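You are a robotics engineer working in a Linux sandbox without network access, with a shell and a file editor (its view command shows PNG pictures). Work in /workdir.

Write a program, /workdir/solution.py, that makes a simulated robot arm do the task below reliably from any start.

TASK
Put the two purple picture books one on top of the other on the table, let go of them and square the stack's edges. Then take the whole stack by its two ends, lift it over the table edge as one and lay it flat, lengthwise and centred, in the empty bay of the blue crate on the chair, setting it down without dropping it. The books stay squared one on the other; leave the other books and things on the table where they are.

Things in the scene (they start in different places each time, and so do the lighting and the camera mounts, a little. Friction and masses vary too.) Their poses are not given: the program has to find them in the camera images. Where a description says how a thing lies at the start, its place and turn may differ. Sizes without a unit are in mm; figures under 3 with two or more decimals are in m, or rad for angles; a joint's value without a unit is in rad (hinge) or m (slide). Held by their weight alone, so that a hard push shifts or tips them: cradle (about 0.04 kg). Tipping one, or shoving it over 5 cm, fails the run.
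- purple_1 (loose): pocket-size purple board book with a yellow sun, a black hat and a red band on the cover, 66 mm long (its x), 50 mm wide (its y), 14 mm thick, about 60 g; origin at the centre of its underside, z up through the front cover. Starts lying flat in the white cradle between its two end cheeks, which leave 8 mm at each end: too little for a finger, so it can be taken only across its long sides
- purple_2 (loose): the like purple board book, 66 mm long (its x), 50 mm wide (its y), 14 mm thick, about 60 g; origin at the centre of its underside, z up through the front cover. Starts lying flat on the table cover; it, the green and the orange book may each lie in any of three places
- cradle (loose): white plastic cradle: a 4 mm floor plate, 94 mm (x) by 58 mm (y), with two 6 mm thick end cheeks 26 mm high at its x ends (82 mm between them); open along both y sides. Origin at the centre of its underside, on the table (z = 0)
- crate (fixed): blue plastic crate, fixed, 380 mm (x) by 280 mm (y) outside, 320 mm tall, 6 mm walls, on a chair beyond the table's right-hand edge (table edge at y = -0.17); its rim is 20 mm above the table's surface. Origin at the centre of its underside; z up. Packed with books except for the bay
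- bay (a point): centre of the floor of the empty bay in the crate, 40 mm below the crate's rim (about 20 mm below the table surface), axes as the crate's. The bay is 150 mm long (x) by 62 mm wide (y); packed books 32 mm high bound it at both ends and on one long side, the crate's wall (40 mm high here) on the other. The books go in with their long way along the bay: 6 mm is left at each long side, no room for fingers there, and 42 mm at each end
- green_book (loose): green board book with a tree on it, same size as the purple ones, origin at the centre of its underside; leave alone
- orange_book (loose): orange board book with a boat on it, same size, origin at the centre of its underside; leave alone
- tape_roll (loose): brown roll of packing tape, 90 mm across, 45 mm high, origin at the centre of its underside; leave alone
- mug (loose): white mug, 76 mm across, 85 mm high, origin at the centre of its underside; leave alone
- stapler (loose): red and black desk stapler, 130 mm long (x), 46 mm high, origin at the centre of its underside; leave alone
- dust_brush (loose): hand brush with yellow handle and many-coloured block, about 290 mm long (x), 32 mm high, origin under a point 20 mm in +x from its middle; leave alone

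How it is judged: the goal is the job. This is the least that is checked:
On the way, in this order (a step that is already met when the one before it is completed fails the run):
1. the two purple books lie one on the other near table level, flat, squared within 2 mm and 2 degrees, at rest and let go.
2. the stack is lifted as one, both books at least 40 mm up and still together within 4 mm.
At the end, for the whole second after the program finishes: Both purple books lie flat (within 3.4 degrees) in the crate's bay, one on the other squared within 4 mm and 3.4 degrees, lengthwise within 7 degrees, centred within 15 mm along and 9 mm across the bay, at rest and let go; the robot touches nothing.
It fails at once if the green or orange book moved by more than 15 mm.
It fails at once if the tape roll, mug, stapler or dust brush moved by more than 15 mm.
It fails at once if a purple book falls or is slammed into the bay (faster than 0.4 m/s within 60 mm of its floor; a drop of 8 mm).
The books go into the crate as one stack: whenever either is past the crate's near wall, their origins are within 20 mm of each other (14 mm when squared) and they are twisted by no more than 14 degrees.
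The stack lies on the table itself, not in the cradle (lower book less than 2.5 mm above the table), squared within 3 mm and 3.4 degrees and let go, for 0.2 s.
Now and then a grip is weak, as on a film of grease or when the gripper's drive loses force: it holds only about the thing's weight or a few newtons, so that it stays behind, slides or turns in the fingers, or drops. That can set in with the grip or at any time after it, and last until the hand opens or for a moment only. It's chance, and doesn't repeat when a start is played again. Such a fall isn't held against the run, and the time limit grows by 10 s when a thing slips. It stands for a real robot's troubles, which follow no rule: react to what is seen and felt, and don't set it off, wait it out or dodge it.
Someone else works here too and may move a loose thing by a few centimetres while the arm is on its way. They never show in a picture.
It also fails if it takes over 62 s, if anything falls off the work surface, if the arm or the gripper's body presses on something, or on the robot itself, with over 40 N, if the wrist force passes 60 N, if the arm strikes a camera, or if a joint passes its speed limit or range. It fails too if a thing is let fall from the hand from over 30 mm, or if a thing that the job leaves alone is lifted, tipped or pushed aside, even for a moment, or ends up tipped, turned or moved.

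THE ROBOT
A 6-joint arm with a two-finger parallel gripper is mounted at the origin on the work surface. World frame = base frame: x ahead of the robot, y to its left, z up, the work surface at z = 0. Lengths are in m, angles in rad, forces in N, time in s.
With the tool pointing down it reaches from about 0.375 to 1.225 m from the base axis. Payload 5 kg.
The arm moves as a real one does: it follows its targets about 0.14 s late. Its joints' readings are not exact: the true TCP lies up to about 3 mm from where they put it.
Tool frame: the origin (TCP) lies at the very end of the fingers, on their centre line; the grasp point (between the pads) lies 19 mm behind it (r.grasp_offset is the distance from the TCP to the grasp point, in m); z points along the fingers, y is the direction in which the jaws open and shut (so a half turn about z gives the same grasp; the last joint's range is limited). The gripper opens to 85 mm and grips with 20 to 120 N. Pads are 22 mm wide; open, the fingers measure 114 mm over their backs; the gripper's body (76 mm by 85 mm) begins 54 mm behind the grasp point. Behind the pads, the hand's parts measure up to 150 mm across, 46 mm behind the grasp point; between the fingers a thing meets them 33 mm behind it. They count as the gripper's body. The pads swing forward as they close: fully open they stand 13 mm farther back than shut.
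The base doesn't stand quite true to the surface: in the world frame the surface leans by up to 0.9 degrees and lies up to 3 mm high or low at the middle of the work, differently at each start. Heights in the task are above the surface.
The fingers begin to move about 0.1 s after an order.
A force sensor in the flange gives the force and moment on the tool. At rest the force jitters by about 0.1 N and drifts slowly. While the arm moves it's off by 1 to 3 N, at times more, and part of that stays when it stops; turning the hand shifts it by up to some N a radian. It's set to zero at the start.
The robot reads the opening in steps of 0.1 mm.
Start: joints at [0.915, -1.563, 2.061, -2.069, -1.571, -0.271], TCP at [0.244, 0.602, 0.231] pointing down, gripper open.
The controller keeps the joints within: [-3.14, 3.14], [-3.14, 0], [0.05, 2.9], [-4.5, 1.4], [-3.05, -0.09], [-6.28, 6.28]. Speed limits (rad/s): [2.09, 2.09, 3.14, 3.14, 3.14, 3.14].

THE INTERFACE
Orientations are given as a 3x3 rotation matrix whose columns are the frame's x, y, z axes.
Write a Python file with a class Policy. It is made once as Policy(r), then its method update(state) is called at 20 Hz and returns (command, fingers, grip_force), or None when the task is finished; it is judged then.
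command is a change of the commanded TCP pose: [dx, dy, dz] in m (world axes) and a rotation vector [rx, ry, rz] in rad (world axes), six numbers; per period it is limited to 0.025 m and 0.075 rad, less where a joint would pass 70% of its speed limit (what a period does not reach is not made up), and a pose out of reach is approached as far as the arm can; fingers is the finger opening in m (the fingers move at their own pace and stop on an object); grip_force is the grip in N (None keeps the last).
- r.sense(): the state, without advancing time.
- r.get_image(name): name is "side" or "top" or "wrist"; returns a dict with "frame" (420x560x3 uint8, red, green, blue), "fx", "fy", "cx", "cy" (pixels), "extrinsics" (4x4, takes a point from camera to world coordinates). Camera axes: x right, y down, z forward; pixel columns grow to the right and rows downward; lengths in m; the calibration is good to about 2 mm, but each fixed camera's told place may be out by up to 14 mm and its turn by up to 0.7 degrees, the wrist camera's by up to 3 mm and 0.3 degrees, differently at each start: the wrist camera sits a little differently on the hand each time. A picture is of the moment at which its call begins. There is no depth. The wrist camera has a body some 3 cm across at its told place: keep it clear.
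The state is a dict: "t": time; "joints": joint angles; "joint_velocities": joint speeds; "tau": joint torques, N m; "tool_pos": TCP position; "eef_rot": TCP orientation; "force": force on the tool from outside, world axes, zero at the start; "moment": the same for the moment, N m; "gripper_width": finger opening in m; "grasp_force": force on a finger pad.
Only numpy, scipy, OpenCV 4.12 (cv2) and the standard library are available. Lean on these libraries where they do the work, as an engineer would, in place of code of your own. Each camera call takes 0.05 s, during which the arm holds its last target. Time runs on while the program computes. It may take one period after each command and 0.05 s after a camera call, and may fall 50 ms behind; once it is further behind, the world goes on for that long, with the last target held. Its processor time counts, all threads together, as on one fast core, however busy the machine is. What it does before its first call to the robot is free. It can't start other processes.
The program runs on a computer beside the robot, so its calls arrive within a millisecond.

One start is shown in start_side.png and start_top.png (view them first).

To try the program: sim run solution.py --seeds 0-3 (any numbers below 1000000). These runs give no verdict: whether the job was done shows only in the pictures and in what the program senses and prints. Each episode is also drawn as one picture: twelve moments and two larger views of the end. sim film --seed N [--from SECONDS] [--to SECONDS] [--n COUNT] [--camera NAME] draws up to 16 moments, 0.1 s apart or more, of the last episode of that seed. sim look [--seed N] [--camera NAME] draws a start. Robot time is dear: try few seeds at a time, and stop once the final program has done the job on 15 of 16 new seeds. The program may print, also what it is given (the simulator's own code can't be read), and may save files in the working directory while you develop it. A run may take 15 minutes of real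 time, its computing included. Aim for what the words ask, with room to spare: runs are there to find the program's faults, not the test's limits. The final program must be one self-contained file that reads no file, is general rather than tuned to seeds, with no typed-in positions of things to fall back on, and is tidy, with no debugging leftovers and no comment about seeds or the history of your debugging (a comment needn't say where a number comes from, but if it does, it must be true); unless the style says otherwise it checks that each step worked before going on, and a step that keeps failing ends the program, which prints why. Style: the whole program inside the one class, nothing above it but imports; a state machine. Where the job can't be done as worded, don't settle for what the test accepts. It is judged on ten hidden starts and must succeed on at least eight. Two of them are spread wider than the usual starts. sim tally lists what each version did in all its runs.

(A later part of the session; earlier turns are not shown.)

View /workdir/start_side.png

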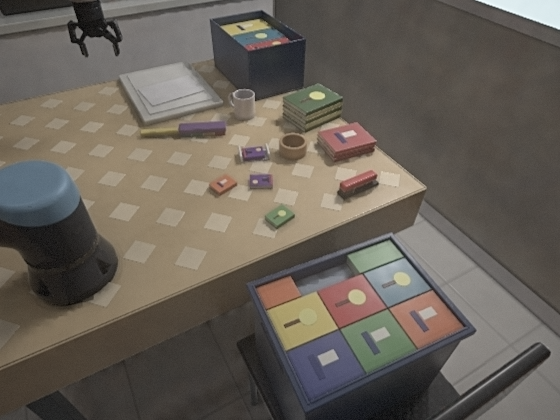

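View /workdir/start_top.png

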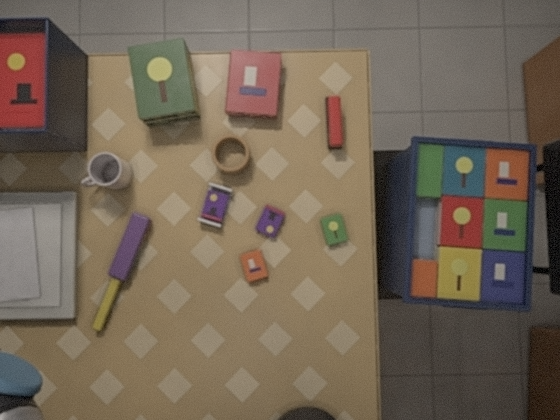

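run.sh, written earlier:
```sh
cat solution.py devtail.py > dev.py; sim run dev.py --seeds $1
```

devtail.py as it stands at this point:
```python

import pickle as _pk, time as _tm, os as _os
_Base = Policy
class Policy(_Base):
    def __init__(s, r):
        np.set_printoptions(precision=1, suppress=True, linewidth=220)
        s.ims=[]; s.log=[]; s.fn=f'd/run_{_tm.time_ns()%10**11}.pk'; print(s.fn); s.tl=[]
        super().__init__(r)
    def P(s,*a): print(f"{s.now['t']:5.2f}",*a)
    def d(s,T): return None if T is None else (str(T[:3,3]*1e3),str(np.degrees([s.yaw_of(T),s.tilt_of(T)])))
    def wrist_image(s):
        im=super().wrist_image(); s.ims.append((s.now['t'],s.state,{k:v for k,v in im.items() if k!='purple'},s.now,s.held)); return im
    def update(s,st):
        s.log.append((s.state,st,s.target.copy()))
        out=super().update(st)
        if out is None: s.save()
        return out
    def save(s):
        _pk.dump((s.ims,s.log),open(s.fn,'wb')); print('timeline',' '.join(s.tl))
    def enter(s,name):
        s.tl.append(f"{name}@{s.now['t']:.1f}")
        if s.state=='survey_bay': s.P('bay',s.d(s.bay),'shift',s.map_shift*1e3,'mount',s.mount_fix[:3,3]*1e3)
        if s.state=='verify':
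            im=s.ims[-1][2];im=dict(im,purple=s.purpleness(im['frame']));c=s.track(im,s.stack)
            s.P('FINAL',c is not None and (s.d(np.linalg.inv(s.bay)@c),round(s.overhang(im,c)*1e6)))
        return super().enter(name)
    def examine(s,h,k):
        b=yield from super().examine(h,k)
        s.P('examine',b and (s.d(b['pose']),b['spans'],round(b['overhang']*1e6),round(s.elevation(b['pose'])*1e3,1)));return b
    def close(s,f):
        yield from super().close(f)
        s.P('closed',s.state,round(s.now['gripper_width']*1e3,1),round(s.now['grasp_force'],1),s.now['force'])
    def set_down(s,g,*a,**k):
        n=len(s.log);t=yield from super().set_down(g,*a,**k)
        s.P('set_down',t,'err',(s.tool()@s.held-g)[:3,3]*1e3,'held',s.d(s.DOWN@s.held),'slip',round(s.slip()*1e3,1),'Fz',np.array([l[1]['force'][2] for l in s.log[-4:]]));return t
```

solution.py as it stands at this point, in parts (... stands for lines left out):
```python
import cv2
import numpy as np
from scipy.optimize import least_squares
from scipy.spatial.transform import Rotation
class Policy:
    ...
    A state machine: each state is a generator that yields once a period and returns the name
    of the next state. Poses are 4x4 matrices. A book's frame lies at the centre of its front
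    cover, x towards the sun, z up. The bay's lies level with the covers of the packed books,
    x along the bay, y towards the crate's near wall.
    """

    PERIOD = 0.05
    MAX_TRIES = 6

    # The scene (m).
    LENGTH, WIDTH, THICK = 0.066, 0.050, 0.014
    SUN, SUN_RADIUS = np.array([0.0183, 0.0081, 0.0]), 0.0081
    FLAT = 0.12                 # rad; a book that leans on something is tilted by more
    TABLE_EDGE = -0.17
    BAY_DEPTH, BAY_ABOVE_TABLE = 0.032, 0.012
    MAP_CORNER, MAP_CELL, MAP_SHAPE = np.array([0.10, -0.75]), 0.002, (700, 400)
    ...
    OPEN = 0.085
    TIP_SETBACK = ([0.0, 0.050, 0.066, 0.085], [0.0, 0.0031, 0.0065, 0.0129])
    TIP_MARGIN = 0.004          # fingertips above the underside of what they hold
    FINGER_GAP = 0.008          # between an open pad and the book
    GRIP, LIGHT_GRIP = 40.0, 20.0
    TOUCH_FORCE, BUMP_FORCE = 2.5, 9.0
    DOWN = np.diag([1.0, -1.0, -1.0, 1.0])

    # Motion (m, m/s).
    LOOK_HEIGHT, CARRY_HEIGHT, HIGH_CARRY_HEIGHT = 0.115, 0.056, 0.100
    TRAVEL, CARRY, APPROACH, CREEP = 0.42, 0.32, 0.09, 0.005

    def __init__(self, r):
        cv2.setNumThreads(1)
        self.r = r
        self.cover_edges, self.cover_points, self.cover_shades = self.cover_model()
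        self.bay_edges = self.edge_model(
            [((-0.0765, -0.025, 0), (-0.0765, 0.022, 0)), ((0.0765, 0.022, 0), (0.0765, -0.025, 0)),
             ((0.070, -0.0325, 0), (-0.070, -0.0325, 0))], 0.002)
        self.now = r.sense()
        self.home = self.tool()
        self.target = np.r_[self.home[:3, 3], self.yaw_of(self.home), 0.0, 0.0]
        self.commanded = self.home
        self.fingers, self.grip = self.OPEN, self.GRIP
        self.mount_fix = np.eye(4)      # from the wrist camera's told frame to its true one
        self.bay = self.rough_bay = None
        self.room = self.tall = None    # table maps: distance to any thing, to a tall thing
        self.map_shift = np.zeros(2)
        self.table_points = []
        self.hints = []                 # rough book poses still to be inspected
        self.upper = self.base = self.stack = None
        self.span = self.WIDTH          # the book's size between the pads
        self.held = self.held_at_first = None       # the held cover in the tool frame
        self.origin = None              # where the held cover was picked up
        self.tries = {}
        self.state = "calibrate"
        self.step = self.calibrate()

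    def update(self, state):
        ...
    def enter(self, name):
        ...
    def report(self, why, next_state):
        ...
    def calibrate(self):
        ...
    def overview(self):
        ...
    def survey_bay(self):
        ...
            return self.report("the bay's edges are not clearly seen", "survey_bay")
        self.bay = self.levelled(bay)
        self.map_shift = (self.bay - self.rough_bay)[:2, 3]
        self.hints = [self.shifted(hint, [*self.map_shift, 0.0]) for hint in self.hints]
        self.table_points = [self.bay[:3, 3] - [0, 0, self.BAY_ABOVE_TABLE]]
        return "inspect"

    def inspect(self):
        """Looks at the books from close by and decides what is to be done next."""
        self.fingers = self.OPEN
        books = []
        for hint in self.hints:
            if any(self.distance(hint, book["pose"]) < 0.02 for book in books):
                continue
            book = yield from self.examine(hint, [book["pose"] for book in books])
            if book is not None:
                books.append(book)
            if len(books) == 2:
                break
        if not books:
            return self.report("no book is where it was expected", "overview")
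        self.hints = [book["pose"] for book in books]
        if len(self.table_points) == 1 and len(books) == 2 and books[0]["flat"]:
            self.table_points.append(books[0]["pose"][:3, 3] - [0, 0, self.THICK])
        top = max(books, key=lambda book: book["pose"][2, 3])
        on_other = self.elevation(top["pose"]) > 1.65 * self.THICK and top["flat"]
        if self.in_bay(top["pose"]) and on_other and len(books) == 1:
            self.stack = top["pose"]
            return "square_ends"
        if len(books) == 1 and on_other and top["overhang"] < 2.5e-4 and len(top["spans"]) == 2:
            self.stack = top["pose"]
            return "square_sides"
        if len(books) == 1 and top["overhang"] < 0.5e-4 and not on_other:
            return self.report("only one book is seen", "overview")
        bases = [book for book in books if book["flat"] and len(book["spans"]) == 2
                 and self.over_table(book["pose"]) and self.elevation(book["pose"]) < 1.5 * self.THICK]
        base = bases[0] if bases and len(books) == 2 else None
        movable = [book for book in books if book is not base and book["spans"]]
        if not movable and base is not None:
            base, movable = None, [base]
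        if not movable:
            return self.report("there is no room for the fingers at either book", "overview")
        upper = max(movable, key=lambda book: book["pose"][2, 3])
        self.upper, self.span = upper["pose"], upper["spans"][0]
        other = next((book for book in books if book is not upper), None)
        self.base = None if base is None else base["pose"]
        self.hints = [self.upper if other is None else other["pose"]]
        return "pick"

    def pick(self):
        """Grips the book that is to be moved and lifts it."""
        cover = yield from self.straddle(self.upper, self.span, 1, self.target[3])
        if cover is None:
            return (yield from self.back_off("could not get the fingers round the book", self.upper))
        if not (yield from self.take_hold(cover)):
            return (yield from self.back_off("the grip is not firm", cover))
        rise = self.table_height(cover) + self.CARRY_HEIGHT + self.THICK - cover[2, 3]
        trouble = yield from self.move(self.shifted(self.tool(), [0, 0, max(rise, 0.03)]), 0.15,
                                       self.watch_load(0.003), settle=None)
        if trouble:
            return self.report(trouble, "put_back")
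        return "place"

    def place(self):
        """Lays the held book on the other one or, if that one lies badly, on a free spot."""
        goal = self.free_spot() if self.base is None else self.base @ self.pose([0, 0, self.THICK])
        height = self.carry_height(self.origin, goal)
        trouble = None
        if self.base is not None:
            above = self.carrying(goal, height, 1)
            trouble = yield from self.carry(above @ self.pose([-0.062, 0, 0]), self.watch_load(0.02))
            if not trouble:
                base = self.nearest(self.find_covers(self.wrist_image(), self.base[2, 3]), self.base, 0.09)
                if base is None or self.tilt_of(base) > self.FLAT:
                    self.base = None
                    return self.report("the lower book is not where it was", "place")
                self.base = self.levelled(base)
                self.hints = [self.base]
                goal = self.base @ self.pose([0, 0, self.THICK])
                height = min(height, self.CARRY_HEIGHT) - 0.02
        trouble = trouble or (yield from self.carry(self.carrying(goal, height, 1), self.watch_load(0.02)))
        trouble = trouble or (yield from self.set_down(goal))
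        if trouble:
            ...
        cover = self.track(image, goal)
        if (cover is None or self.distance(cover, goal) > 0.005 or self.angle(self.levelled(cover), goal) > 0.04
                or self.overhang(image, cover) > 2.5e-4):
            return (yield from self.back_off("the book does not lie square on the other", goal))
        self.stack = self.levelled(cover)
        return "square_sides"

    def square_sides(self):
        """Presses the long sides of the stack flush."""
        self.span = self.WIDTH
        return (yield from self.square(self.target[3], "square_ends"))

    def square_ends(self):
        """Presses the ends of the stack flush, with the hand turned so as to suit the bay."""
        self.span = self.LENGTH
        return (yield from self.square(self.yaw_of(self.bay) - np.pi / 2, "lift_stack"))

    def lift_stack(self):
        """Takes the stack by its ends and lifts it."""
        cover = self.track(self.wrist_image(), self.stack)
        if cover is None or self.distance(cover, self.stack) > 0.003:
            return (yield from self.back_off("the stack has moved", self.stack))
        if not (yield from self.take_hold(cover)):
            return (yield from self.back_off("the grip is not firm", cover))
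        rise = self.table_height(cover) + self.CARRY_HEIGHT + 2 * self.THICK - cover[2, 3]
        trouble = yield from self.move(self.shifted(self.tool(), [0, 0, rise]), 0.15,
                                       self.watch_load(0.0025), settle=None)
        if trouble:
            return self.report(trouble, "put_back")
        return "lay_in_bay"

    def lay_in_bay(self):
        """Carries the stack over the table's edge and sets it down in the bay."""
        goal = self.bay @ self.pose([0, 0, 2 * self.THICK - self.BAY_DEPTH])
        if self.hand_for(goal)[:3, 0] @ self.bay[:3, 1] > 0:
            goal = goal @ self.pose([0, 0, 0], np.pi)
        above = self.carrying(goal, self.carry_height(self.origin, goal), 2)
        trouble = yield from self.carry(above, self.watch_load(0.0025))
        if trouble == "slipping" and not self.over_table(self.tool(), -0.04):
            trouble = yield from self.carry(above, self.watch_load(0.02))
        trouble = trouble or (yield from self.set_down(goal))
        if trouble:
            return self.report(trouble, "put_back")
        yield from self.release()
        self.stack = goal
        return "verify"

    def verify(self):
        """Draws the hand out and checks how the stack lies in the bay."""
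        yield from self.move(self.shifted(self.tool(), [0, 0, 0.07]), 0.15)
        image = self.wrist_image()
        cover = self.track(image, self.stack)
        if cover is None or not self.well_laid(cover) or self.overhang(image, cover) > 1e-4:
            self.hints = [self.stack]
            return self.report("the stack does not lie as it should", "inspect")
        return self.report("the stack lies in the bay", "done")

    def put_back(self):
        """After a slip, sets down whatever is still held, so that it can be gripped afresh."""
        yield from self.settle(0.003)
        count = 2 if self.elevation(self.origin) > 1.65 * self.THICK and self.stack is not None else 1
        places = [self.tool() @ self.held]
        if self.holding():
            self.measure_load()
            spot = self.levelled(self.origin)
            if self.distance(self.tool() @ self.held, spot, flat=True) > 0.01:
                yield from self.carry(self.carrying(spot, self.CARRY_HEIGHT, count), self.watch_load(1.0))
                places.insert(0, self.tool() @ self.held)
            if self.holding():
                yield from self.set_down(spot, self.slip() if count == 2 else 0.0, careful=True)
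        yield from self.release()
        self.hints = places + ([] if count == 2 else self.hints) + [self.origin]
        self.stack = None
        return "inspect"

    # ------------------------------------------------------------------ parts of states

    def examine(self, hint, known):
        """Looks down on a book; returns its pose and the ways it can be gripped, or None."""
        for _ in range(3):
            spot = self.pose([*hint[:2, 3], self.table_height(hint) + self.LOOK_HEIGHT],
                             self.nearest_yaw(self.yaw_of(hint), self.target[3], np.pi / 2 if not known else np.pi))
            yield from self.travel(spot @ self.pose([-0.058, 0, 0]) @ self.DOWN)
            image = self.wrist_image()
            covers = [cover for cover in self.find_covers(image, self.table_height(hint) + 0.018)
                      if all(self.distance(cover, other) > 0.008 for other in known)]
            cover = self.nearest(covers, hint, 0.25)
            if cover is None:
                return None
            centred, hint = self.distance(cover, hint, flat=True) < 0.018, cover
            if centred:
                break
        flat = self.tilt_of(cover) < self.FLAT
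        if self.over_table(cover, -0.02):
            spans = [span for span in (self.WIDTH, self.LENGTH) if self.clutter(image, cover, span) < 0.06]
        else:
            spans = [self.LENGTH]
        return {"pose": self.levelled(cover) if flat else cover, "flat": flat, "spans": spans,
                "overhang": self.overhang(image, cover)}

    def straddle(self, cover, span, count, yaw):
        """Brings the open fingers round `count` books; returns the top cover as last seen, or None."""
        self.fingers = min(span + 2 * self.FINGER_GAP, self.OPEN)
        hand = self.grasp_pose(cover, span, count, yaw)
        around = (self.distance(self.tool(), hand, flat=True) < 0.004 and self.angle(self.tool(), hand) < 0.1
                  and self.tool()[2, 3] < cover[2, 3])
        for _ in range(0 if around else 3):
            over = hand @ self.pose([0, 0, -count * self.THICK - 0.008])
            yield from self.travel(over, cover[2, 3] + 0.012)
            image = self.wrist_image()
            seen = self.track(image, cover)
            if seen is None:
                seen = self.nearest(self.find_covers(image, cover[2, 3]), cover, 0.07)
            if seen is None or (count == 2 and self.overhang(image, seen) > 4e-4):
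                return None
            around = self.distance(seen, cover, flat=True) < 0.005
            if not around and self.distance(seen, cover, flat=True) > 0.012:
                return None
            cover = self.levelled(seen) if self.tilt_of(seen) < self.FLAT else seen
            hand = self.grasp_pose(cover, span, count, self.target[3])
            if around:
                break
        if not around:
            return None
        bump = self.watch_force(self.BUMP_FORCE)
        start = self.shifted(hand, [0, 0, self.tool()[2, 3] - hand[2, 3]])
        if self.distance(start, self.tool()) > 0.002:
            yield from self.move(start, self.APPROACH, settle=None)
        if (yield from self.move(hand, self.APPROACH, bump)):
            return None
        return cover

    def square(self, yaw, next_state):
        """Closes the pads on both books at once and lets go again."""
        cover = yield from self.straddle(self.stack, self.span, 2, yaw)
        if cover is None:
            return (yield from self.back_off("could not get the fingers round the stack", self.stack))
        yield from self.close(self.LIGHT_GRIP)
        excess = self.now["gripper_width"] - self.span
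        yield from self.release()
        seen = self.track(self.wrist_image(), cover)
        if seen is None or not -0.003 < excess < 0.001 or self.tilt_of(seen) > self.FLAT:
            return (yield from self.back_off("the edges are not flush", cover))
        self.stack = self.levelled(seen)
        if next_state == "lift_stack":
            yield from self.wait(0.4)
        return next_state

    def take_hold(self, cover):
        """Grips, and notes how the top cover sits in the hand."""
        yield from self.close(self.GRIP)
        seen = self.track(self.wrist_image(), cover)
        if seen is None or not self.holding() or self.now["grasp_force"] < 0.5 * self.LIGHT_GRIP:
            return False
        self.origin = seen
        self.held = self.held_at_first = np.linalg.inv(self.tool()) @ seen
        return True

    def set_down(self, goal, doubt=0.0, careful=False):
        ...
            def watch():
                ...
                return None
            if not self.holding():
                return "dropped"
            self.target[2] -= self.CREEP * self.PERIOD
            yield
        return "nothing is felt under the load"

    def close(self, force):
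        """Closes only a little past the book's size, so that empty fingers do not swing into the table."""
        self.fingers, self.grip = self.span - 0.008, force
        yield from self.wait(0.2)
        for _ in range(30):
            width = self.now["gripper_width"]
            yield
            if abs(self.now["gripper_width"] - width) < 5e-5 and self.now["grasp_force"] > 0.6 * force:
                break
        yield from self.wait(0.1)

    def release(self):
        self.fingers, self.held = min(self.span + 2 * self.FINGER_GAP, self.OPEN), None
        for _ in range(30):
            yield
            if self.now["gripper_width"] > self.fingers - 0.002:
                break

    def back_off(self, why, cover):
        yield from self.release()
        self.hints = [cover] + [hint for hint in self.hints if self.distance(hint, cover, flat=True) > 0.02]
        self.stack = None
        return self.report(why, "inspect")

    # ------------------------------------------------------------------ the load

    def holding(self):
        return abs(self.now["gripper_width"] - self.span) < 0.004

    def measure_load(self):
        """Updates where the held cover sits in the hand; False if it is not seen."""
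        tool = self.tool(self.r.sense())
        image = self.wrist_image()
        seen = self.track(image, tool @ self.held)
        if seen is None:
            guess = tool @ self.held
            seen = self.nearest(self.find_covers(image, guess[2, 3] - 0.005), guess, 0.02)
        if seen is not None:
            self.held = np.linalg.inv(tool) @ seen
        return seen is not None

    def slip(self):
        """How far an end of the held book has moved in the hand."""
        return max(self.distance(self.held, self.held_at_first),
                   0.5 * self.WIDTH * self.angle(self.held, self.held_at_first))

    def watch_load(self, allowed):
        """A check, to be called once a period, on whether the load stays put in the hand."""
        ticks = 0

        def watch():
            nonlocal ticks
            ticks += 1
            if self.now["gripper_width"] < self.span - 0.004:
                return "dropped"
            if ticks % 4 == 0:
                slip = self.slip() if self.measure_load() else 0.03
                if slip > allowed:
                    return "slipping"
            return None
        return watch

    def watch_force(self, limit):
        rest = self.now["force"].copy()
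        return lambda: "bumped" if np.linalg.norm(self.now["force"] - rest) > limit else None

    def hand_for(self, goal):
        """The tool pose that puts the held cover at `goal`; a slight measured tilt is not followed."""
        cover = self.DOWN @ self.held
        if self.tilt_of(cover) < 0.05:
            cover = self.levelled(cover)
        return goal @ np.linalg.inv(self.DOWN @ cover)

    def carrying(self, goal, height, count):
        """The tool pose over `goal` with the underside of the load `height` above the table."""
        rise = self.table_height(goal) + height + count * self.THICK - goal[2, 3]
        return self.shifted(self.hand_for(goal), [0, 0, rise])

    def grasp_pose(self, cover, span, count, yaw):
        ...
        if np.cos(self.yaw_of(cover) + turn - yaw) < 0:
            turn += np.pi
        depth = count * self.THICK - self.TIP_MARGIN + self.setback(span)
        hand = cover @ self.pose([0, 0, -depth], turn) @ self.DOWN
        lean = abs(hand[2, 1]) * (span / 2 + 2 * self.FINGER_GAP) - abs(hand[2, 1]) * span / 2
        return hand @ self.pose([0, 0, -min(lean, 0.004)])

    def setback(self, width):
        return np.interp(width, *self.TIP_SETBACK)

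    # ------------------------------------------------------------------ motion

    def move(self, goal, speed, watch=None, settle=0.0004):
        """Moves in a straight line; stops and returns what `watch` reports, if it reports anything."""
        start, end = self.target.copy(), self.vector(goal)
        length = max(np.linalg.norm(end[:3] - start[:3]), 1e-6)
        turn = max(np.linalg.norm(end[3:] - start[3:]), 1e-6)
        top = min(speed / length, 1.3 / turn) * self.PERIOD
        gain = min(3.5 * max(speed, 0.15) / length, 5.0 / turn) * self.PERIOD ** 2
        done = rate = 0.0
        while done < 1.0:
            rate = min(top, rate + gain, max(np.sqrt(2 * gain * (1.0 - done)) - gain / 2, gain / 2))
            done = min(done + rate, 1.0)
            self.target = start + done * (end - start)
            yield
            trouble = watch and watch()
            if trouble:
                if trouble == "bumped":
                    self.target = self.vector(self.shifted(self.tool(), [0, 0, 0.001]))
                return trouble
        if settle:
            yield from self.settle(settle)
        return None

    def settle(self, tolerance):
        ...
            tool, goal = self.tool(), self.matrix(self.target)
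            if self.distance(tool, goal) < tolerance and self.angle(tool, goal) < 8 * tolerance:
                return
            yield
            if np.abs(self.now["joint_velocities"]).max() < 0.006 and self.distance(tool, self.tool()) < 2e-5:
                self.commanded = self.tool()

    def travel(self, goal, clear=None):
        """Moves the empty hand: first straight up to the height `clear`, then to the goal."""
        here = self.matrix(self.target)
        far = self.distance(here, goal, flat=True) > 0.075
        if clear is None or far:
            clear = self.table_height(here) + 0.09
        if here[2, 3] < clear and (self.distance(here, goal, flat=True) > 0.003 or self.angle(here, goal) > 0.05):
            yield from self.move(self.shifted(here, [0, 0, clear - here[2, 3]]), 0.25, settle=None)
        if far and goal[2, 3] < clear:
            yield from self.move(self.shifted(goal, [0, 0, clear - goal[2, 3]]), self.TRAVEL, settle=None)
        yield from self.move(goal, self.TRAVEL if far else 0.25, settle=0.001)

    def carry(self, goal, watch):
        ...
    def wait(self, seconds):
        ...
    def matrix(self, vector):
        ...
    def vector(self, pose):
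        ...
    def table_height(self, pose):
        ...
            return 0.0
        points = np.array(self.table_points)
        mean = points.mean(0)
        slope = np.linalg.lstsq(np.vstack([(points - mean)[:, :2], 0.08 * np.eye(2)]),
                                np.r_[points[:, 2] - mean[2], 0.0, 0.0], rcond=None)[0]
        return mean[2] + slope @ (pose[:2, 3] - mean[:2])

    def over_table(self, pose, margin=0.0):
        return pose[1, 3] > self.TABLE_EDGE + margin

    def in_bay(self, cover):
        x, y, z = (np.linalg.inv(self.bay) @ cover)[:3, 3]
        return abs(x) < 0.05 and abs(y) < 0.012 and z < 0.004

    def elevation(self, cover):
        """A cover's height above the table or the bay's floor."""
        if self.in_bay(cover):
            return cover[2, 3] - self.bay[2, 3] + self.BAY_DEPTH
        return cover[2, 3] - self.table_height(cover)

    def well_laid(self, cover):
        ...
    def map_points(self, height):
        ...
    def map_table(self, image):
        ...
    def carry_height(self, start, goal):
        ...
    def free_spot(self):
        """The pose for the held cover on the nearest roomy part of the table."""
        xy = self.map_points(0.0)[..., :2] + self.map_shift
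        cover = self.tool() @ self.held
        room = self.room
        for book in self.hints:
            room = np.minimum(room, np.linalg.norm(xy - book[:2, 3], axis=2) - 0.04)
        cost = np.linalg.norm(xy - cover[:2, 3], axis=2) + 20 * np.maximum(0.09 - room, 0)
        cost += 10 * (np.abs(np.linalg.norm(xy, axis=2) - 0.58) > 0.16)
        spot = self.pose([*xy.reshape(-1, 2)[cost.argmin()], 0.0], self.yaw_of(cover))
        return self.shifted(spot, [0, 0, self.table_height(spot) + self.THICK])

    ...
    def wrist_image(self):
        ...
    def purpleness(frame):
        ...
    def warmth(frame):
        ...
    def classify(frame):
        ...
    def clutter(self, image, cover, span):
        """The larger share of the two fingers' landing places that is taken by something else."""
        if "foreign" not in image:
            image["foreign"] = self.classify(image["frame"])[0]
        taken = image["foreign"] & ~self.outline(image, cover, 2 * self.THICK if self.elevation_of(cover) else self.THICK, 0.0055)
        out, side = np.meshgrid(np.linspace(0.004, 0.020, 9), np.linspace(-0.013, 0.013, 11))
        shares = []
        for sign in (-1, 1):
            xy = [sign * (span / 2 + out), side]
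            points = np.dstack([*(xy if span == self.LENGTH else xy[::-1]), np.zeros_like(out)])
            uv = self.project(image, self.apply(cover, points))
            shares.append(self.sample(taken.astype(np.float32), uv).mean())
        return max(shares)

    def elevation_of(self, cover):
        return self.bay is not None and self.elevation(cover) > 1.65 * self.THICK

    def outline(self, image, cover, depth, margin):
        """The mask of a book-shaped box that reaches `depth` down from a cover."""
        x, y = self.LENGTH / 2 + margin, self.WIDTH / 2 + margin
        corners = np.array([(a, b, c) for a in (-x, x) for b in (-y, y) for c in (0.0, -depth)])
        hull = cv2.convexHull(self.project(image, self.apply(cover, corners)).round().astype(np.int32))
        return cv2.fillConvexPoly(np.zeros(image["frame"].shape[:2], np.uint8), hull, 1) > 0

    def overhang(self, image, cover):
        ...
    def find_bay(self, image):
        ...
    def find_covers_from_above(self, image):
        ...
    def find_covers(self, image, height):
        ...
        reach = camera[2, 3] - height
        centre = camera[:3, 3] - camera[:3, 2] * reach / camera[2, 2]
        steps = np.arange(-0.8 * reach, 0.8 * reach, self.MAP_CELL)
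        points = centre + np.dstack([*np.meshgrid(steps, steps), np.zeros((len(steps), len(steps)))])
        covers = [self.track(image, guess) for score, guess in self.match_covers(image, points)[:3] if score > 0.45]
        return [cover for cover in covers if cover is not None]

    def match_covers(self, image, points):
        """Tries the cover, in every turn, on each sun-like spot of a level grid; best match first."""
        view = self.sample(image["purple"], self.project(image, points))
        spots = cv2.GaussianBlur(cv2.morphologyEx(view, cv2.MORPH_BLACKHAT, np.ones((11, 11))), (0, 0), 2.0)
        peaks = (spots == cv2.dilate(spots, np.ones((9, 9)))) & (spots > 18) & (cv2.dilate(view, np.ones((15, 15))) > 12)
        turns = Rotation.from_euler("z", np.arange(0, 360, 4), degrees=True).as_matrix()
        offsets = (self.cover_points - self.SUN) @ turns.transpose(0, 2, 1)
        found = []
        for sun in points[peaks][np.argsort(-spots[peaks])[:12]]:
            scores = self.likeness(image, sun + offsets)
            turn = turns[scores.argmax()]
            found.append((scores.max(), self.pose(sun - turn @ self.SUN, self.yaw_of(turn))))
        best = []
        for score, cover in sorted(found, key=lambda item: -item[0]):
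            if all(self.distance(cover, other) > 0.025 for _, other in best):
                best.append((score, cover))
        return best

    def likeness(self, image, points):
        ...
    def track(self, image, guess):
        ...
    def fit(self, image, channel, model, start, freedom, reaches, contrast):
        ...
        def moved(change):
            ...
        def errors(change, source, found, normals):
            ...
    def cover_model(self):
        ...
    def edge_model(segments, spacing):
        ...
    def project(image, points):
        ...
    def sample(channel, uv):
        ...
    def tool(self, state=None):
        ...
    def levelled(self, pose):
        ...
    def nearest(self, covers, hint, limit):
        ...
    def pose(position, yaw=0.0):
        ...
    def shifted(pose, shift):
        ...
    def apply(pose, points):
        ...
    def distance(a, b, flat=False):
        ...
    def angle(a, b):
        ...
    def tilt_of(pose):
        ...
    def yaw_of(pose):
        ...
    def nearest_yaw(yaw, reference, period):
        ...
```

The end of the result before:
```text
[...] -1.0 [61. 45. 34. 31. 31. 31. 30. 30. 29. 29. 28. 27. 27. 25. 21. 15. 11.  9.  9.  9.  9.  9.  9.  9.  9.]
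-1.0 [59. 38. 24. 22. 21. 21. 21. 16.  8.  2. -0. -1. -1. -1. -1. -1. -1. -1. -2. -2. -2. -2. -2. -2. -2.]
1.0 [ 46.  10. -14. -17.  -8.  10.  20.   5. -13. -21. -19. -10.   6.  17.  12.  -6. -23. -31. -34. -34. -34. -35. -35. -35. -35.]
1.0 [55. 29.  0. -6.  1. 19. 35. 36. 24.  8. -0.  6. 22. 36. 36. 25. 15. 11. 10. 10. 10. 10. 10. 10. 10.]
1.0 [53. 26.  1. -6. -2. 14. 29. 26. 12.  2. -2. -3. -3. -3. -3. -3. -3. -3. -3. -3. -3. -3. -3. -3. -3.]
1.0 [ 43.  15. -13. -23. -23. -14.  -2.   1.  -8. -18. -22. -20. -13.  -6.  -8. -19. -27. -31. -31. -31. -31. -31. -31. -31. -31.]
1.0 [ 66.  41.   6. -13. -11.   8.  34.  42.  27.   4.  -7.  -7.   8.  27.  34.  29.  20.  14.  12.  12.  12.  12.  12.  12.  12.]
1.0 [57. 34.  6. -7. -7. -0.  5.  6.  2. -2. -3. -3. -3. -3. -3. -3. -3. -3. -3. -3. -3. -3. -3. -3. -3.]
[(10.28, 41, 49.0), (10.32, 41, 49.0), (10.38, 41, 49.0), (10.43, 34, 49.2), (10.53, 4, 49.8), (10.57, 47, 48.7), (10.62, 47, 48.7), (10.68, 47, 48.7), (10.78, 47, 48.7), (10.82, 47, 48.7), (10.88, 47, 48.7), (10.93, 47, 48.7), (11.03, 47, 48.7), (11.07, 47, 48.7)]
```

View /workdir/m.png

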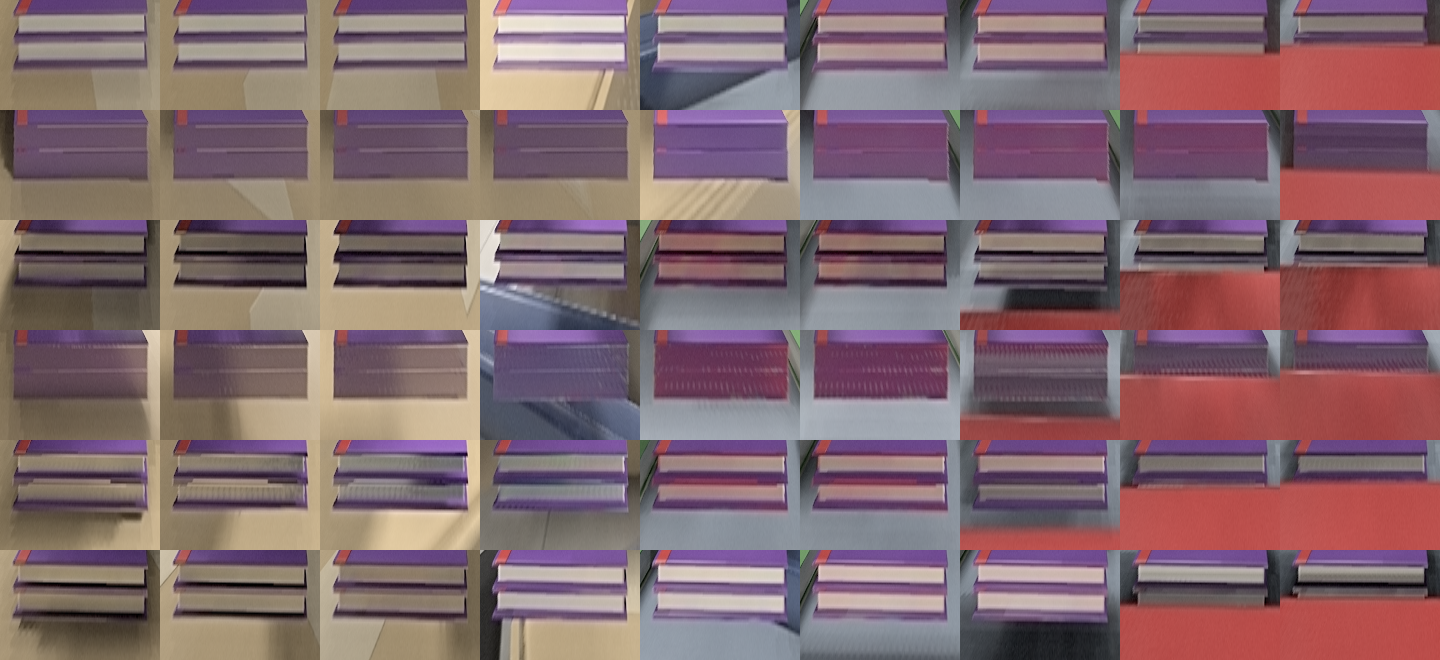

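```bash
cd /workdir; python3 - <<'E'
s=open('/workdir/solution.py').read()
def rep(a,b,n=1):
    global s
    assert s.count(a)==n,(a,s.count(a));s=s.replace(a,b)
def between(a,b,new):
    global s
    i=s.index(a);j=s.index(b,i);s=s[:i]+new+s[j:]
rep("MAX_TRIES = 6","MAX_TRIES = 8")
rep("TRAVEL, CARRY, APPROACH, CREEP = 0.42, 0.32, 0.09, 0.005","TRAVEL, CARRY, LIFT, APPROACH, LOWER, CREEP = 0.42, 0.32, 0.15, 0.08, 0.06, 0.005")
between("        self.held = self.held_at_first = None","        self.tries = {}",'''        self.held = None                # the held top cover in the tool frame
        self.count = 0                  # books in the hand
        self.sag = 0.0                  # how far the lower one has slid away from the upper
        self.origin = None              # where the held cover was picked up
        self.last_whole = None          # where it was when the load was last seen whole
''')
between("    def inspect(self):","    def square_sides",'''    def inspect(self):
        """Looks at the books from close by and decides what is to be done next."""
        self.fingers = self.OPEN
        books = []
        for hint in self.hints:
            if any(self.distance(hint, book["pose"], flat=True) < 0.03 for book in books):
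                continue
            book = yield from self.examine(hint, [book["pose"] for book in books])
            if book is not None:
                books.append(book)
            if len(books) == 2 or (book is not None and book["stacked"] and book["overhang"] < self.SLIGHT):
                break
        if not books:
            return self.report("no book is where it was expected", "overview")
        self.hints = [book["pose"] for book in books]
        if len(self.table_points) == 1 and len(books) == 2:
            lowest = min(self.hints, key=self.elevation)
            self.table_points.append(lowest[:3, 3] - [0, 0, self.THICK])
        top = books[0]
        if len(books) == 1 and top["stacked"] and top["overhang"] < self.SLIGHT:
            self.stack = top["pose"]
            if self.well_laid(self.stack) and top["overhang"] < self.FLUSH:
                return self.report("the stack lies in the bay", "done")
            if not self.over_table(self.stack):
                return "square_ends"
            if len(top["spans"]) == 2:
                return "square_sides"
        if len(books) == 1 and not top["stacked"] and top["overhang"] < self.FLUSH:
            return self.report("only one book is seen", "overview")
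        return self.choose_books(books)

    def choose_books(self, books):
        """The base must lie flat on the table with room all round; the other book is moved."""
        bases = [book for book in books if book["flat"] and not book["stacked"] and len(book["spans"]) == 2]
        base = bases[0] if bases and len(books) == 2 else None
        movable = [book for book in books if book is not base and book["spans"]]
        if not movable and base is not None:
            base, movable = None, [base]
        if not movable:
            return self.report("there is no room for the fingers at either book", "overview")
        upper = max(movable, key=lambda book: book["pose"][2, 3])
        self.upper, self.span = upper["pose"], upper["spans"][0]
        self.base = None if base is None else base["pose"]
        self.hints = [book["pose"] for book in books if book is not upper] or [self.upper]
        return "pick"

    def pick(self):
        """Grips the book that is to be moved and lifts it."""
        cover = yield from self.straddle(self.upper, 1, self.target[3])
        if cover is None:
            return (yield from self.back_off("could not get the fingers round the book", self.upper))
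        return (yield from self.lift(cover, 1, "place"))

    def place(self):
        """Lays the held book on the other one or, if that one lies badly, on a free spot."""
        expected = self.base
        trouble = None if self.base is None else (yield from self.sight_base())
        if trouble:
            return self.report(trouble, "put_back")
        goal = self.free_spot() if self.base is None else self.base @ self.pose([0, 0, self.THICK])
        trouble = yield from self.carry(self.carrying(goal), self.watch_load(0.02))
        trouble = trouble or (yield from self.set_down(goal))
        if trouble:
            return self.report(trouble, "put_back")
        yield from self.release()
        if self.base is None or self.distance(self.base, expected, flat=True) > 0.008:
            self.hints.insert(0, goal)
            return "inspect"
        return (yield from self.check_stack(goal))

''')
between("    def lift_stack(self):","    def verify",'''    def lift_stack(self):
        """Takes the stack by its ends and lifts it."""
        cover = self.track(self.wrist_image(), self.stack)
        if cover is None or self.distance(cover, self.stack) > 0.003:
            return (yield from self.back_off("the stack has moved", self.stack))
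        self.hints = []
        return (yield from self.lift(cover, 2, "lay_in_bay"))

    def lay_in_bay(self):
        """Carries the stack over the table's edge and sets it down in the bay."""
        goal = self.bay @ self.pose([0, 0, 2 * self.THICK - self.BAY_DEPTH])
        if self.hand_for(goal)[:3, 0] @ self.bay[:3, 1] > 0:
            goal = goal @ self.pose([0, 0, 0], np.pi)
        trouble = yield from self.carry(self.carrying(goal), self.watch_load(self.SLIP))
        if trouble == "slipping" and not self.over_table(self.matrix(self.target)):
            trouble = yield from self.carry(self.carrying(goal), self.watch_load(0.02))
        trouble = trouble or (yield from self.set_down(goal))
        if trouble:
            return self.report(trouble, "put_back")
        yield from self.release()
        self.stack = goal
        return "verify"

''')
rep("[0, 0, 0.07]), 0.15)","[0, 0, 0.07]), self.LIFT)")
rep("self.overhang(image, cover) > 1e-4","self.overhang(image, cover) > self.FLUSH")
between("    def put_back(self):","    def straddle",'''    def put_back(self):
        """After a slip, sets down whatever is still held, so that it can be gripped afresh."""
        yield from self.settle(0.001)
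        spot, trouble = self.levelled(self.origin), None
        if self.holding():
            self.measure_load()
        if self.holding() and self.sag < self.LOST:
            if self.distance(self.tool() @ self.held, spot, flat=True) > 0.008:
                trouble = yield from self.carry(self.carrying(spot), self.watch_load(0.05))
            trouble = trouble or (yield from self.set_down(spot))
        if self.holding() and self.sag >= self.LOST:
            self.count, self.sag = 1, 0.0
            self.base = self.on_table(self.last_whole)
            self.hints = [self.base]
            return self.report("the lower book is no longer held", "place")
        landed, stack = self.holding(), self.count == 2
        if landed and trouble and self.elevation(self.tool() @ self.held) > 0.025 + self.count * self.THICK:
            return self.report(trouble, "put_back" if self.tries["put_back"] < self.MAX_TRIES else "failed")
        yield from self.release()
        if landed and stack and self.over_table(spot):
            return (yield from self.check_stack(spot))
        self.hints = [self.on_table(self.last_whole)] + self.hints + [self.origin]
        return "inspect"

    # ------------------------------------------------------------------ parts of states

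    def examine(self, hint, known):
        """Looks down on a book; returns its pose and the ways it can be gripped, or None."""
        cover = None
        for attempt in range(3):
            yaw = self.nearest_yaw(self.yaw_of(hint), self.target[3], np.pi if known else np.pi / 2)
            if not self.over_table(hint):
                yaw = self.yaw_of(self.bay) - np.pi / 2
            spot = self.pose([*hint[:2, 3], self.table_height(hint) + self.LOOK_HEIGHT], yaw)
            aside = [-0.058, 0, 0] if cover is not None or attempt == 0 else [-0.030, -0.045, 0.04]
            yield from self.travel(spot @ self.pose(aside) @ self.DOWN)
            image = self.wrist_image()
            cover = self.seek_cover(image, hint, known)
            if cover is None and attempt:
                return None
            if cover is not None:
                centred = self.distance(cover, self.tool() @ self.pose([0.058, 0, 0]), flat=True) < 0.018
                hint = cover
                if centred:
                    break
        flat = self.tilt_of(cover) < self.FLAT
        stacked = flat and self.elevation(cover) > 1.65 * self.THICK
        spans = [self.LENGTH]
        if self.over_table(cover):
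            spans = [span for span in (self.WIDTH, self.LENGTH) if self.clutter(image, cover, span) < self.CLEAR]
        return {"pose": self.levelled(cover) if flat else cover, "flat": flat, "stacked": stacked,
                "spans": spans, "overhang": self.overhang(image, cover)}

    def sight_base(self):
        """Holds the book beside the base to measure it afresh; gives up a base that lies badly."""
        for attempt in range(3):
            above = self.carrying(self.base @ self.pose([0, 0, self.THICK]))
            aside = self.pose([-0.066, 0.03 * (attempt == 1), 0])
            trouble = yield from self.carry(above @ aside, self.watch_load(0.02))
            if trouble:
                return trouble
            image = self.wrist_image()
            base = self.seek_cover(image, self.base, [self.tool() @ self.held])
            if base is None:
                continue
            self.hints = [base]
            if self.tilt_of(base) > self.FLAT or self.elevation(base) > 1.5 * self.THICK or not self.over_table(base):
                break
            expected, self.base = self.base, self.levelled(base)
            if self.distance(base, expected, flat=True) < 0.008 and self.angle(self.base, expected) < 0.2:
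                if self.clutter(image, base, self.span) > 3 * self.CLEAR:
                    break
                return None
        self.base = None
        self.report("the other book is not fit to be stacked on", "a free spot")
        return None

    def check_stack(self, goal):
        """Checks, with the fingers still beside it, that the top book lies where it was put."""
        image = self.wrist_image()
        cover = self.track(image, goal)
        if (cover is None or self.distance(cover, goal) > 0.005 or self.angle(self.levelled(cover), goal) > 0.04
                or self.overhang(image, cover) > self.SLIGHT):
            return (yield from self.back_off("the book does not lie square on the other", goal))
        self.stack = self.levelled(cover)
        return "square_sides"

''')
rep("def straddle(self, cover, span, count, yaw):","def straddle(self, cover, count, yaw):")
rep("self.straddle(self.stack, self.span, 2, yaw)","self.straddle(self.stack, 2, yaw)")
rep("""        self.fingers = min(span + 2 * self.FINGER_GAP, self.OPEN)
        hand = self.grasp_pose(cover, span, count, yaw)
        around = (self.distance(self.tool(), hand, flat=True) < 0.004 and self.angle(self.tool(), hand) < 0.1
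                  and self.tool()[2, 3] < cover[2, 3])
""","""        hand = self.grasp_pose(cover, count, yaw)
        around = (self.distance(self.tool(), hand, flat=True) < 0.004 and self.angle(self.tool(), hand) < 0.1
                  and self.tool()[2, 3] < cover[2, 3])
        clear = max(cover[2, 3], self.table_height(cover) + 0.025) + 0.02
        if not around:
            yield from self.rise(clear)
        self.fingers = self.span + 2 * self.FINGER_GAP
""")
rep("self.travel(over, cover[2, 3] + 0.012)","self.travel(over, clear)")
rep("self.overhang(image, seen) > 4e-4","self.overhang(image, seen) > 1.5 * self.SLIGHT")
rep("self.grasp_pose(cover, span, count, self.target[3])","self.grasp_pose(cover, count, self.target[3])")
between("    def take_hold(self, cover):","    def close(self",'''    def lift(self, cover, count, next_state):
        """Grips `count` books, notes how the top cover sits in the hand, and lifts them."""
        yield from self.close(self.GRIP)
        if self.now["grasp_force"] < 0.5 * self.GRIP:
            yield from self.release()
            yield from self.close(self.GRIP)
        if not self.holding() or self.now["grasp_force"] < 0.5 * self.GRIP:
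            return (yield from self.back_off("the grip is not firm", cover))
        self.held, self.count, self.sag = np.linalg.inv(self.tool()) @ cover, 1, 0.0
        self.measure_load()
        self.origin = self.last_whole = self.tool() @ self.held
        self.count = count
        rise = self.table_height(cover) + self.CARRY_HEIGHT + count * self.THICK - cover[2, 3]
        watch = self.watch_load(self.SLIP)
        trouble = yield from self.move(self.shifted(self.tool(), [0, 0, max(rise, 0.03)]), self.LIFT, watch, None)
        trouble = trouble or watch(look=True)
        return self.report(trouble, "put_back") if trouble else next_state

    def set_down(self, goal):
        """Lowers the held cover to `goal` until the load is felt or seen to rest; returns any trouble."""
        self.grip = self.LIGHT_GRIP
        for _ in range(6):
            seen = self.measure_load()
            if self.sag >= self.LOST:
                return "lower book lost"
            # A top book that has lost its partner sits deep in the hand: the fingertips stick out below it.
            stick_out = -self.held[2, 3] - self.setback(self.span) - self.count * self.THICK
            gap = max(stick_out, 0.0) + self.sag + (0.003 if seen else 0.008)
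            near = self.shifted(self.hand_for(goal), [0, 0, gap])
            if near[2, 3] > self.tool()[2, 3]:
                break
            yield from self.move(self.shifted(near, [0, 0, self.tool()[2, 3] - near[2, 3]]), self.APPROACH, settle=None)
            bump, load = self.watch_force(self.BUMP_FORCE), self.watch_load(self.SLIP)
            trouble = yield from self.move(near, self.LOWER, lambda: bump() or load())
            if trouble is None:
                break
            if trouble == "bumped" and self.tool()[2, 3] < near[2, 3] + 0.005:
                return None
            if trouble != "slipping":
                return trouble
            yield from self.settle(0.001)
        if stick_out > 0.002:
            return None
        return (yield from self.feel_down(gap + 0.008))

    def feel_down(self, reach):
        """Creeps down until the load pushes back or, in a weak grip, rides up between the pads."""
        self.measure_load()
        depth, rest = self.held[2, 3], self.now["force"][2]
        for tick in range(int(reach / (self.CREEP * self.PERIOD))):
            if tick % 5 == 4 and self.measure_load():
                depth = max(depth, self.held[2, 3])
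            if not self.holding():
                return "dropped"
            if self.now["force"][2] - rest > self.TOUCH_FORCE or self.held[2, 3] < depth - 0.0012:
                self.target[2] = self.now["tool_pos"][2] + 0.0002
                return None
            self.target[2] -= self.CREEP * self.PERIOD
            yield
        return "nothing is felt under the load"

''')
rep("self.fingers, self.held = min(self.span + 2 * self.FINGER_GAP, self.OPEN), None","self.fingers, self.held, self.count = self.span + 2 * self.FINGER_GAP, None, 0")
rep("""0.02]
        self.stack = None
""","""0.02]
""")
between("    def holding(self):","    def watch_force",'''    def holding(self):
        return abs(self.now["gripper_width"] - self.span) < 0.003

    def measure_load(self):
        """Updates how the load sits in the hand; False if its cover is not seen."""
        tool = self.tool(self.r.sense())
        image, guess = self.wrist_image(), tool @ self.held
        seen = self.track(image, guess)
        if seen is None:
            seen = self.nearest(self.find_covers(image, guess[2, 3] - 0.005), guess, 0.02)
        if seen is not None:
            self.held = np.linalg.inv(tool) @ seen
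        cover = tool @ self.held
        hidden = not self.over_table(cover) and cover[2, 3] - 2 * self.THICK < self.bay[2, 3]
        if self.count == 2 and not hidden:
            self.sag = self.lower_book_sag(image, cover)
            if self.sag:
                tool = self.tool(self.r.sense())
                self.sag = self.lower_book_sag(self.wrist_image(), tool @ self.held)
        if seen is not None and self.sag < self.LOST:
            self.last_whole = cover
        return seen is not None

    def watch_load(self, allowed):
        """A check, to be called once a period, on whether the load stays put in the hand."""
        held, sag, ticks, unseen = self.held, self.sag, 0, 0

        def watch(look=False):
            nonlocal ticks, unseen
            ticks += 1
            if not self.holding():
                return "dropped"
            if look or ticks % 4 == 0 or self.now["grasp_force"] < 0.4 * self.LIGHT_GRIP:
                unseen = 0 if self.measure_load() else unseen + 1
            if self.sag >= self.LOST:
                return "lower book lost"
            slip = max(self.distance(self.held, held), 0.5 * self.WIDTH * self.angle(self.held, held), self.sag - sag)
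            return "slipping" if slip > allowed or unseen > 6 else None
        return watch

''')
between("    def carrying(self","    def setback",'''    def carrying(self, goal):
        """The tool pose over `goal` that keeps the load clear of what lies on the way there."""
        height = self.carry_height(self.tool(), goal)
        hang = max(self.count * self.THICK, -self.held[2, 3] - self.setback(self.span))
        return self.shifted(self.hand_for(goal), [0, 0, self.table_height(goal) + height + hang - goal[2, 3]])

    def grasp_pose(self, cover, count, yaw):
        """The tool pose, nearest to `yaw`, that grips `count` books; shallower on a leaning book."""
        turn = 0.0 if self.span == self.WIDTH else np.pi / 2
        if np.cos(self.yaw_of(cover) + turn - yaw) < 0:
            turn += np.pi
        hand = cover @ self.pose([0, 0, 0], turn) @ self.DOWN
        depth = count * self.THICK - self.TIP_MARGIN - min(2 * self.FINGER_GAP * abs(hand[2, 1]), 0.004)
        return hand @ self.pose([0, 0, depth + self.setback(self.span)])

''')
rep('''                if trouble == "bumped":
                    self.target = self.vector(self.shifted(self.tool(), [0, 0, 0.001]))
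''','''                if start[2] - end[2] > 0.9 * length:
                    self.target[2] = self.now["tool_pos"][2] + 0.001
''')
between("    def travel(self","    def wait(",'''    def rise(self, height, watch=None):
        here = self.matrix(self.target)
        if height - here[2, 3] < 0.005:
            return None
        speed = self.TRAVEL if self.held is None else self.LIFT
        return (yield from self.move(self.shifted(here, [0, 0, height - here[2, 3]]), speed, watch, None))

    def travel(self, goal, clear=None):
        """Moves the empty hand to the goal, going sideways only at or above the height `clear`."""
        if clear is None or self.distance(self.tool(), goal, flat=True) > 0.085:
            clear = self.table_height(goal) + 0.09
        yield from self.rise(clear)
        if goal[2, 3] < clear:
            yield from self.move(self.shifted(goal, [0, 0, clear - goal[2, 3]]), self.TRAVEL, settle=None)
        yield from self.move(goal, self.TRAVEL if goal[2, 3] >= clear else self.LIFT, settle=0.001)

    def carry(self, goal, watch):
        """Moves the load to the goal, sideways at the greater of the two heights; returns any trouble."""
        trouble = yield from self.rise(goal[2, 3], watch)
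        above = self.target[2] - goal[2, 3]
        if not trouble and above > 0.015:
            trouble = yield from self.move(self.shifted(goal, [0, 0, above]), self.CARRY, watch, None)
        return trouble or (yield from self.move(goal, self.CARRY, watch, 0.001))

''')
rep('''    def over_table(self, pose, margin=0.0):
        return pose[1, 3] > self.TABLE_EDGE + margin
''','''    def on_table(self, pose):
        """The pose of the cover of a book that lies on the table under a pose."""
        return self.pose([*pose[:2, 3], self.table_height(pose) + self.THICK], self.yaw_of(pose))

    def over_table(self, pose):
        return pose[1, 3] > self.TABLE_EDGE - 0.01
''')
rep('''        """A cover's height above the table or the bay's floor."""
        if self.in_bay(cover):
            return cover[2, 3] - self.bay[2, 3] + self.BAY_DEPTH
        return cover[2, 3] - self.table_height(cover)
''','''        """A cover's height above the table, the packed books or the bay's floor."""
        if self.over_table(cover) or self.bay is None:
            return cover[2, 3] - self.table_height(cover)
        return cover[2, 3] - self.bay[2, 3] + self.BAY_DEPTH * self.in_bay(cover)
''')
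rep('''        spot = self.pose([*xy.reshape(-1, 2)[cost.argmin()], 0.0], self.yaw_of(cover))
        return self.shifted(spot, [0, 0, self.table_height(spot) + self.THICK])
''','''        return self.on_table(self.pose([*xy.reshape(-1, 2)[cost.argmin()], 0.0], self.yaw_of(cover)))
''')
rep('''        taken = image["foreign"] & ~self.outline(image, cover, 2 * self.THICK if self.elevation_of(cover) else self.THICK, 0.0055)
''','''        depth = np.clip(self.elevation(cover), self.THICK, 2 * self.THICK)
        taken = image["foreign"] & ~self.outline(image, cover, depth, 0.0055)
''')
between("    def elevation_of","    def outline",'''    def lower_book_sag(self, image, cover):
        """How far the lower held book's bottom edge, on the side facing the camera, is below its place."""
        side = np.sign((np.linalg.inv(cover) @ image["extrinsics"])[1, 3]) * self.WIDTH / 2
        depths = np.arange(-0.004, self.LOST + 0.0016, 0.0005)
        x, z = np.meshgrid(np.linspace(-0.025, 0.025, 51), -2 * self.THICK - depths)
        strip = self.sample(image["frame"], self.project(image, self.apply(cover, np.dstack([x, x * 0 + side, z]))))
        colour = np.median(strip[..., ::2].astype(float) - strip[..., 1:2], axis=1)
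        falls, depths = (colour[:-6] - colour[6:]).max(1), depths[3:-3]
        if falls[depths < self.SLIP].max() > max(4.0, 0.5 * falls.max()):
            return 0.0
        return depths[falls.argmax()] if falls.max() > 4.0 else self.LOST

''')
rep('''    def match_covers(self''','''    def seek_cover(self, image, hint, known):
        """The cover nearest to a hint, at whatever height it lies, other than the known ones."""
        for rise in (0.002, -0.018, 0.018):
            covers = [cover for cover in self.find_covers(image, hint[2, 3] + rise)
                      if all(self.distance(cover, other) > 0.008 for other in known)]
            if covers:
                return self.nearest(covers, hint, np.inf)
        return None

    def match_covers(self''')
rep('''    # Motion (m, m/s).''','''    # Checks.
    SLIP, LOST = 0.0025, 0.010          # m that a held book has moved: to be set down, out of the pads
    FLUSH, SLIGHT = 1e-4, 2.5e-4        # m2 of lower book sticking out: squared, can be pressed square
    CLEAR = 0.06                        # share of a finger's landing place that may look taken

    # Motion (m, m/s).''')
open('/workdir/solution.py','w').write(s)
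s=open('/workdir/devtail.py').read()
rep(",'slip',round(s.slip()*1e3,1)",",'sag',s.sag")
rep("_pk.dump((s.ims,s.log),open(s.fn,'wb'))","_pk.dump((s.ims[:85],s.log),open(s.fn,'wb')); s.ims[85:] and _pk.dump((s.ims[85:170],s.log),open(s.fn+'2','wb'))")
open('/workdir/devtail.py','w').write(s)
E
cat > sag.py <<'E'
import pickle,sys,numpy as np,cv2,glob
from solution import Policy
class R:
    def sense(s): return log[0][1]
for fn in sorted(glob.glob('d/run_*.pk*')):
    ims,log=pickle.load(open(fn,'rb'));p=Policy(R());C=np.linalg.inv(p.tool(ims[0][3]))@ims[0][2]['extrinsics'] if fn[-1]=='k' else C
    o=[]
    for t,st,im,now,h in ims:
        if h is not None and st in('lift_stack','lay_in_bay'):
            c=im['extrinsics']@np.linalg.inv(C)@h
            if c[2,3]>.038 or c[1,3]>-.17: o.append(round(float(p.lower_book_sag(im,c))*1e3,1))
    print(fn,o)
E
python3 sag.py; sh run.sh 10
```

```text
d/run_10305138335.pk [0.0, 0.0, 0.0, 0.0, 0.0, 0.0, 0.0, 0.0, 0.0, 0.0, 0.0, 0.0, 0.0]
d/run_10972699718.pk [0.0, 0.0, 0.0, 0.0, 0.0, 0.0, 0.0, 0.0, 0.0, 0.0, 0.0, 0.0, 0.0, 0.0, 0.0]
d/run_26562306321.pk [0.0, 0.0, 0.0, 0.0, 0.0, 0.0, 0.0, 0.0, 0.0, 0.0, 0.0, 0.0, 0.0, 0.0, 0.0, 0.0, 0.0, 0.0]
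d/run_60622158286.pk [0.0, 0.0, 0.0, 0.0, 0.0, 0.0, 0.0, 0.0, 0.0, 0.0, 0.0, 0.0]
d/run_60761037975.pk [0.0, 0.0, 0.0, 0.0, 0.0, 0.0, 0.0, 0.0, 0.0, 0.0, 0.0, 0.0]
d/run_60765103672.pk [0.0, 0.0, 0.0, 0.0, 0.0, 0.0, 0.0, 0.0, 0.0, 0.0, 0.0, 0.0, 0.0]
seed 10: ran (31.81 s, 0.11 s of it while the program computed)
  peaks (forces smoothed over 0.04 s; joint_speed as a share of its limit): {'wrist_N': 9.55, 'joint_speed': 0.45}
  printed:
    d/run_90744227138.pk
     3.01 bay ('[ 570.6 -312.7   11.7]', '[-7.3  0. ]') shift [ 0.6 -8.7] mount [ 1.9 -2.3 -0.5]
     4.81 examine (('[395.2 212.2  15.9]', '[-107.1    0. ]'), [0.05, 0.066], 0, np.float64(16.2))
     6.26 examine (('[521.6 189.2  18.7]', '[-2.6  0. ]'), [0.05], 0, np.float64(19.0))
     8.36 closed pick 49.0 42.1 [ 2.1 -2.8  5.2]
    16.76 set_down None err [0.  0.  0.4] held ('[-0.6  0.6 12.2]', '[-179.7    0.5]') sag 0.0 Fz [-0.5 -0.5  1.5  4.7]
    17.96 closed square_sides 49.7 20.9 [-0.3 -0.4  3. ]
    21.71 closed square_ends 65.7 22.9 [2.4 1.6 2.5]
    22.86 closed lift_stack 65.4 44.5 [2.6 1.8 4.7]
    29.26 set_down None err [ 0.   0.1 -0.4] held ('[-0.5  0.5 29.3]', '[-89.9   0.7]') sag 0.0 Fz [-1.2 -1.  -1.2  2.8]
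    30.5 s, verify: the stack lies in the bay -> done
    30.46 FINAL (('[-0.1 -0.4 -4.9]', '[-179.8    1.4]'), 14)
    timeline overview@0.1 survey_bay@0.1 inspect@3.0 pick@6.3 place@9.2 square_sides@17.0 square_ends@18.2 lift_stack@22.4 lay_in_bay@23.7 verify@29.5 done@30.5
seed 10 drawn, picture: /workdir/pics/film_18_10.png
1 run
```

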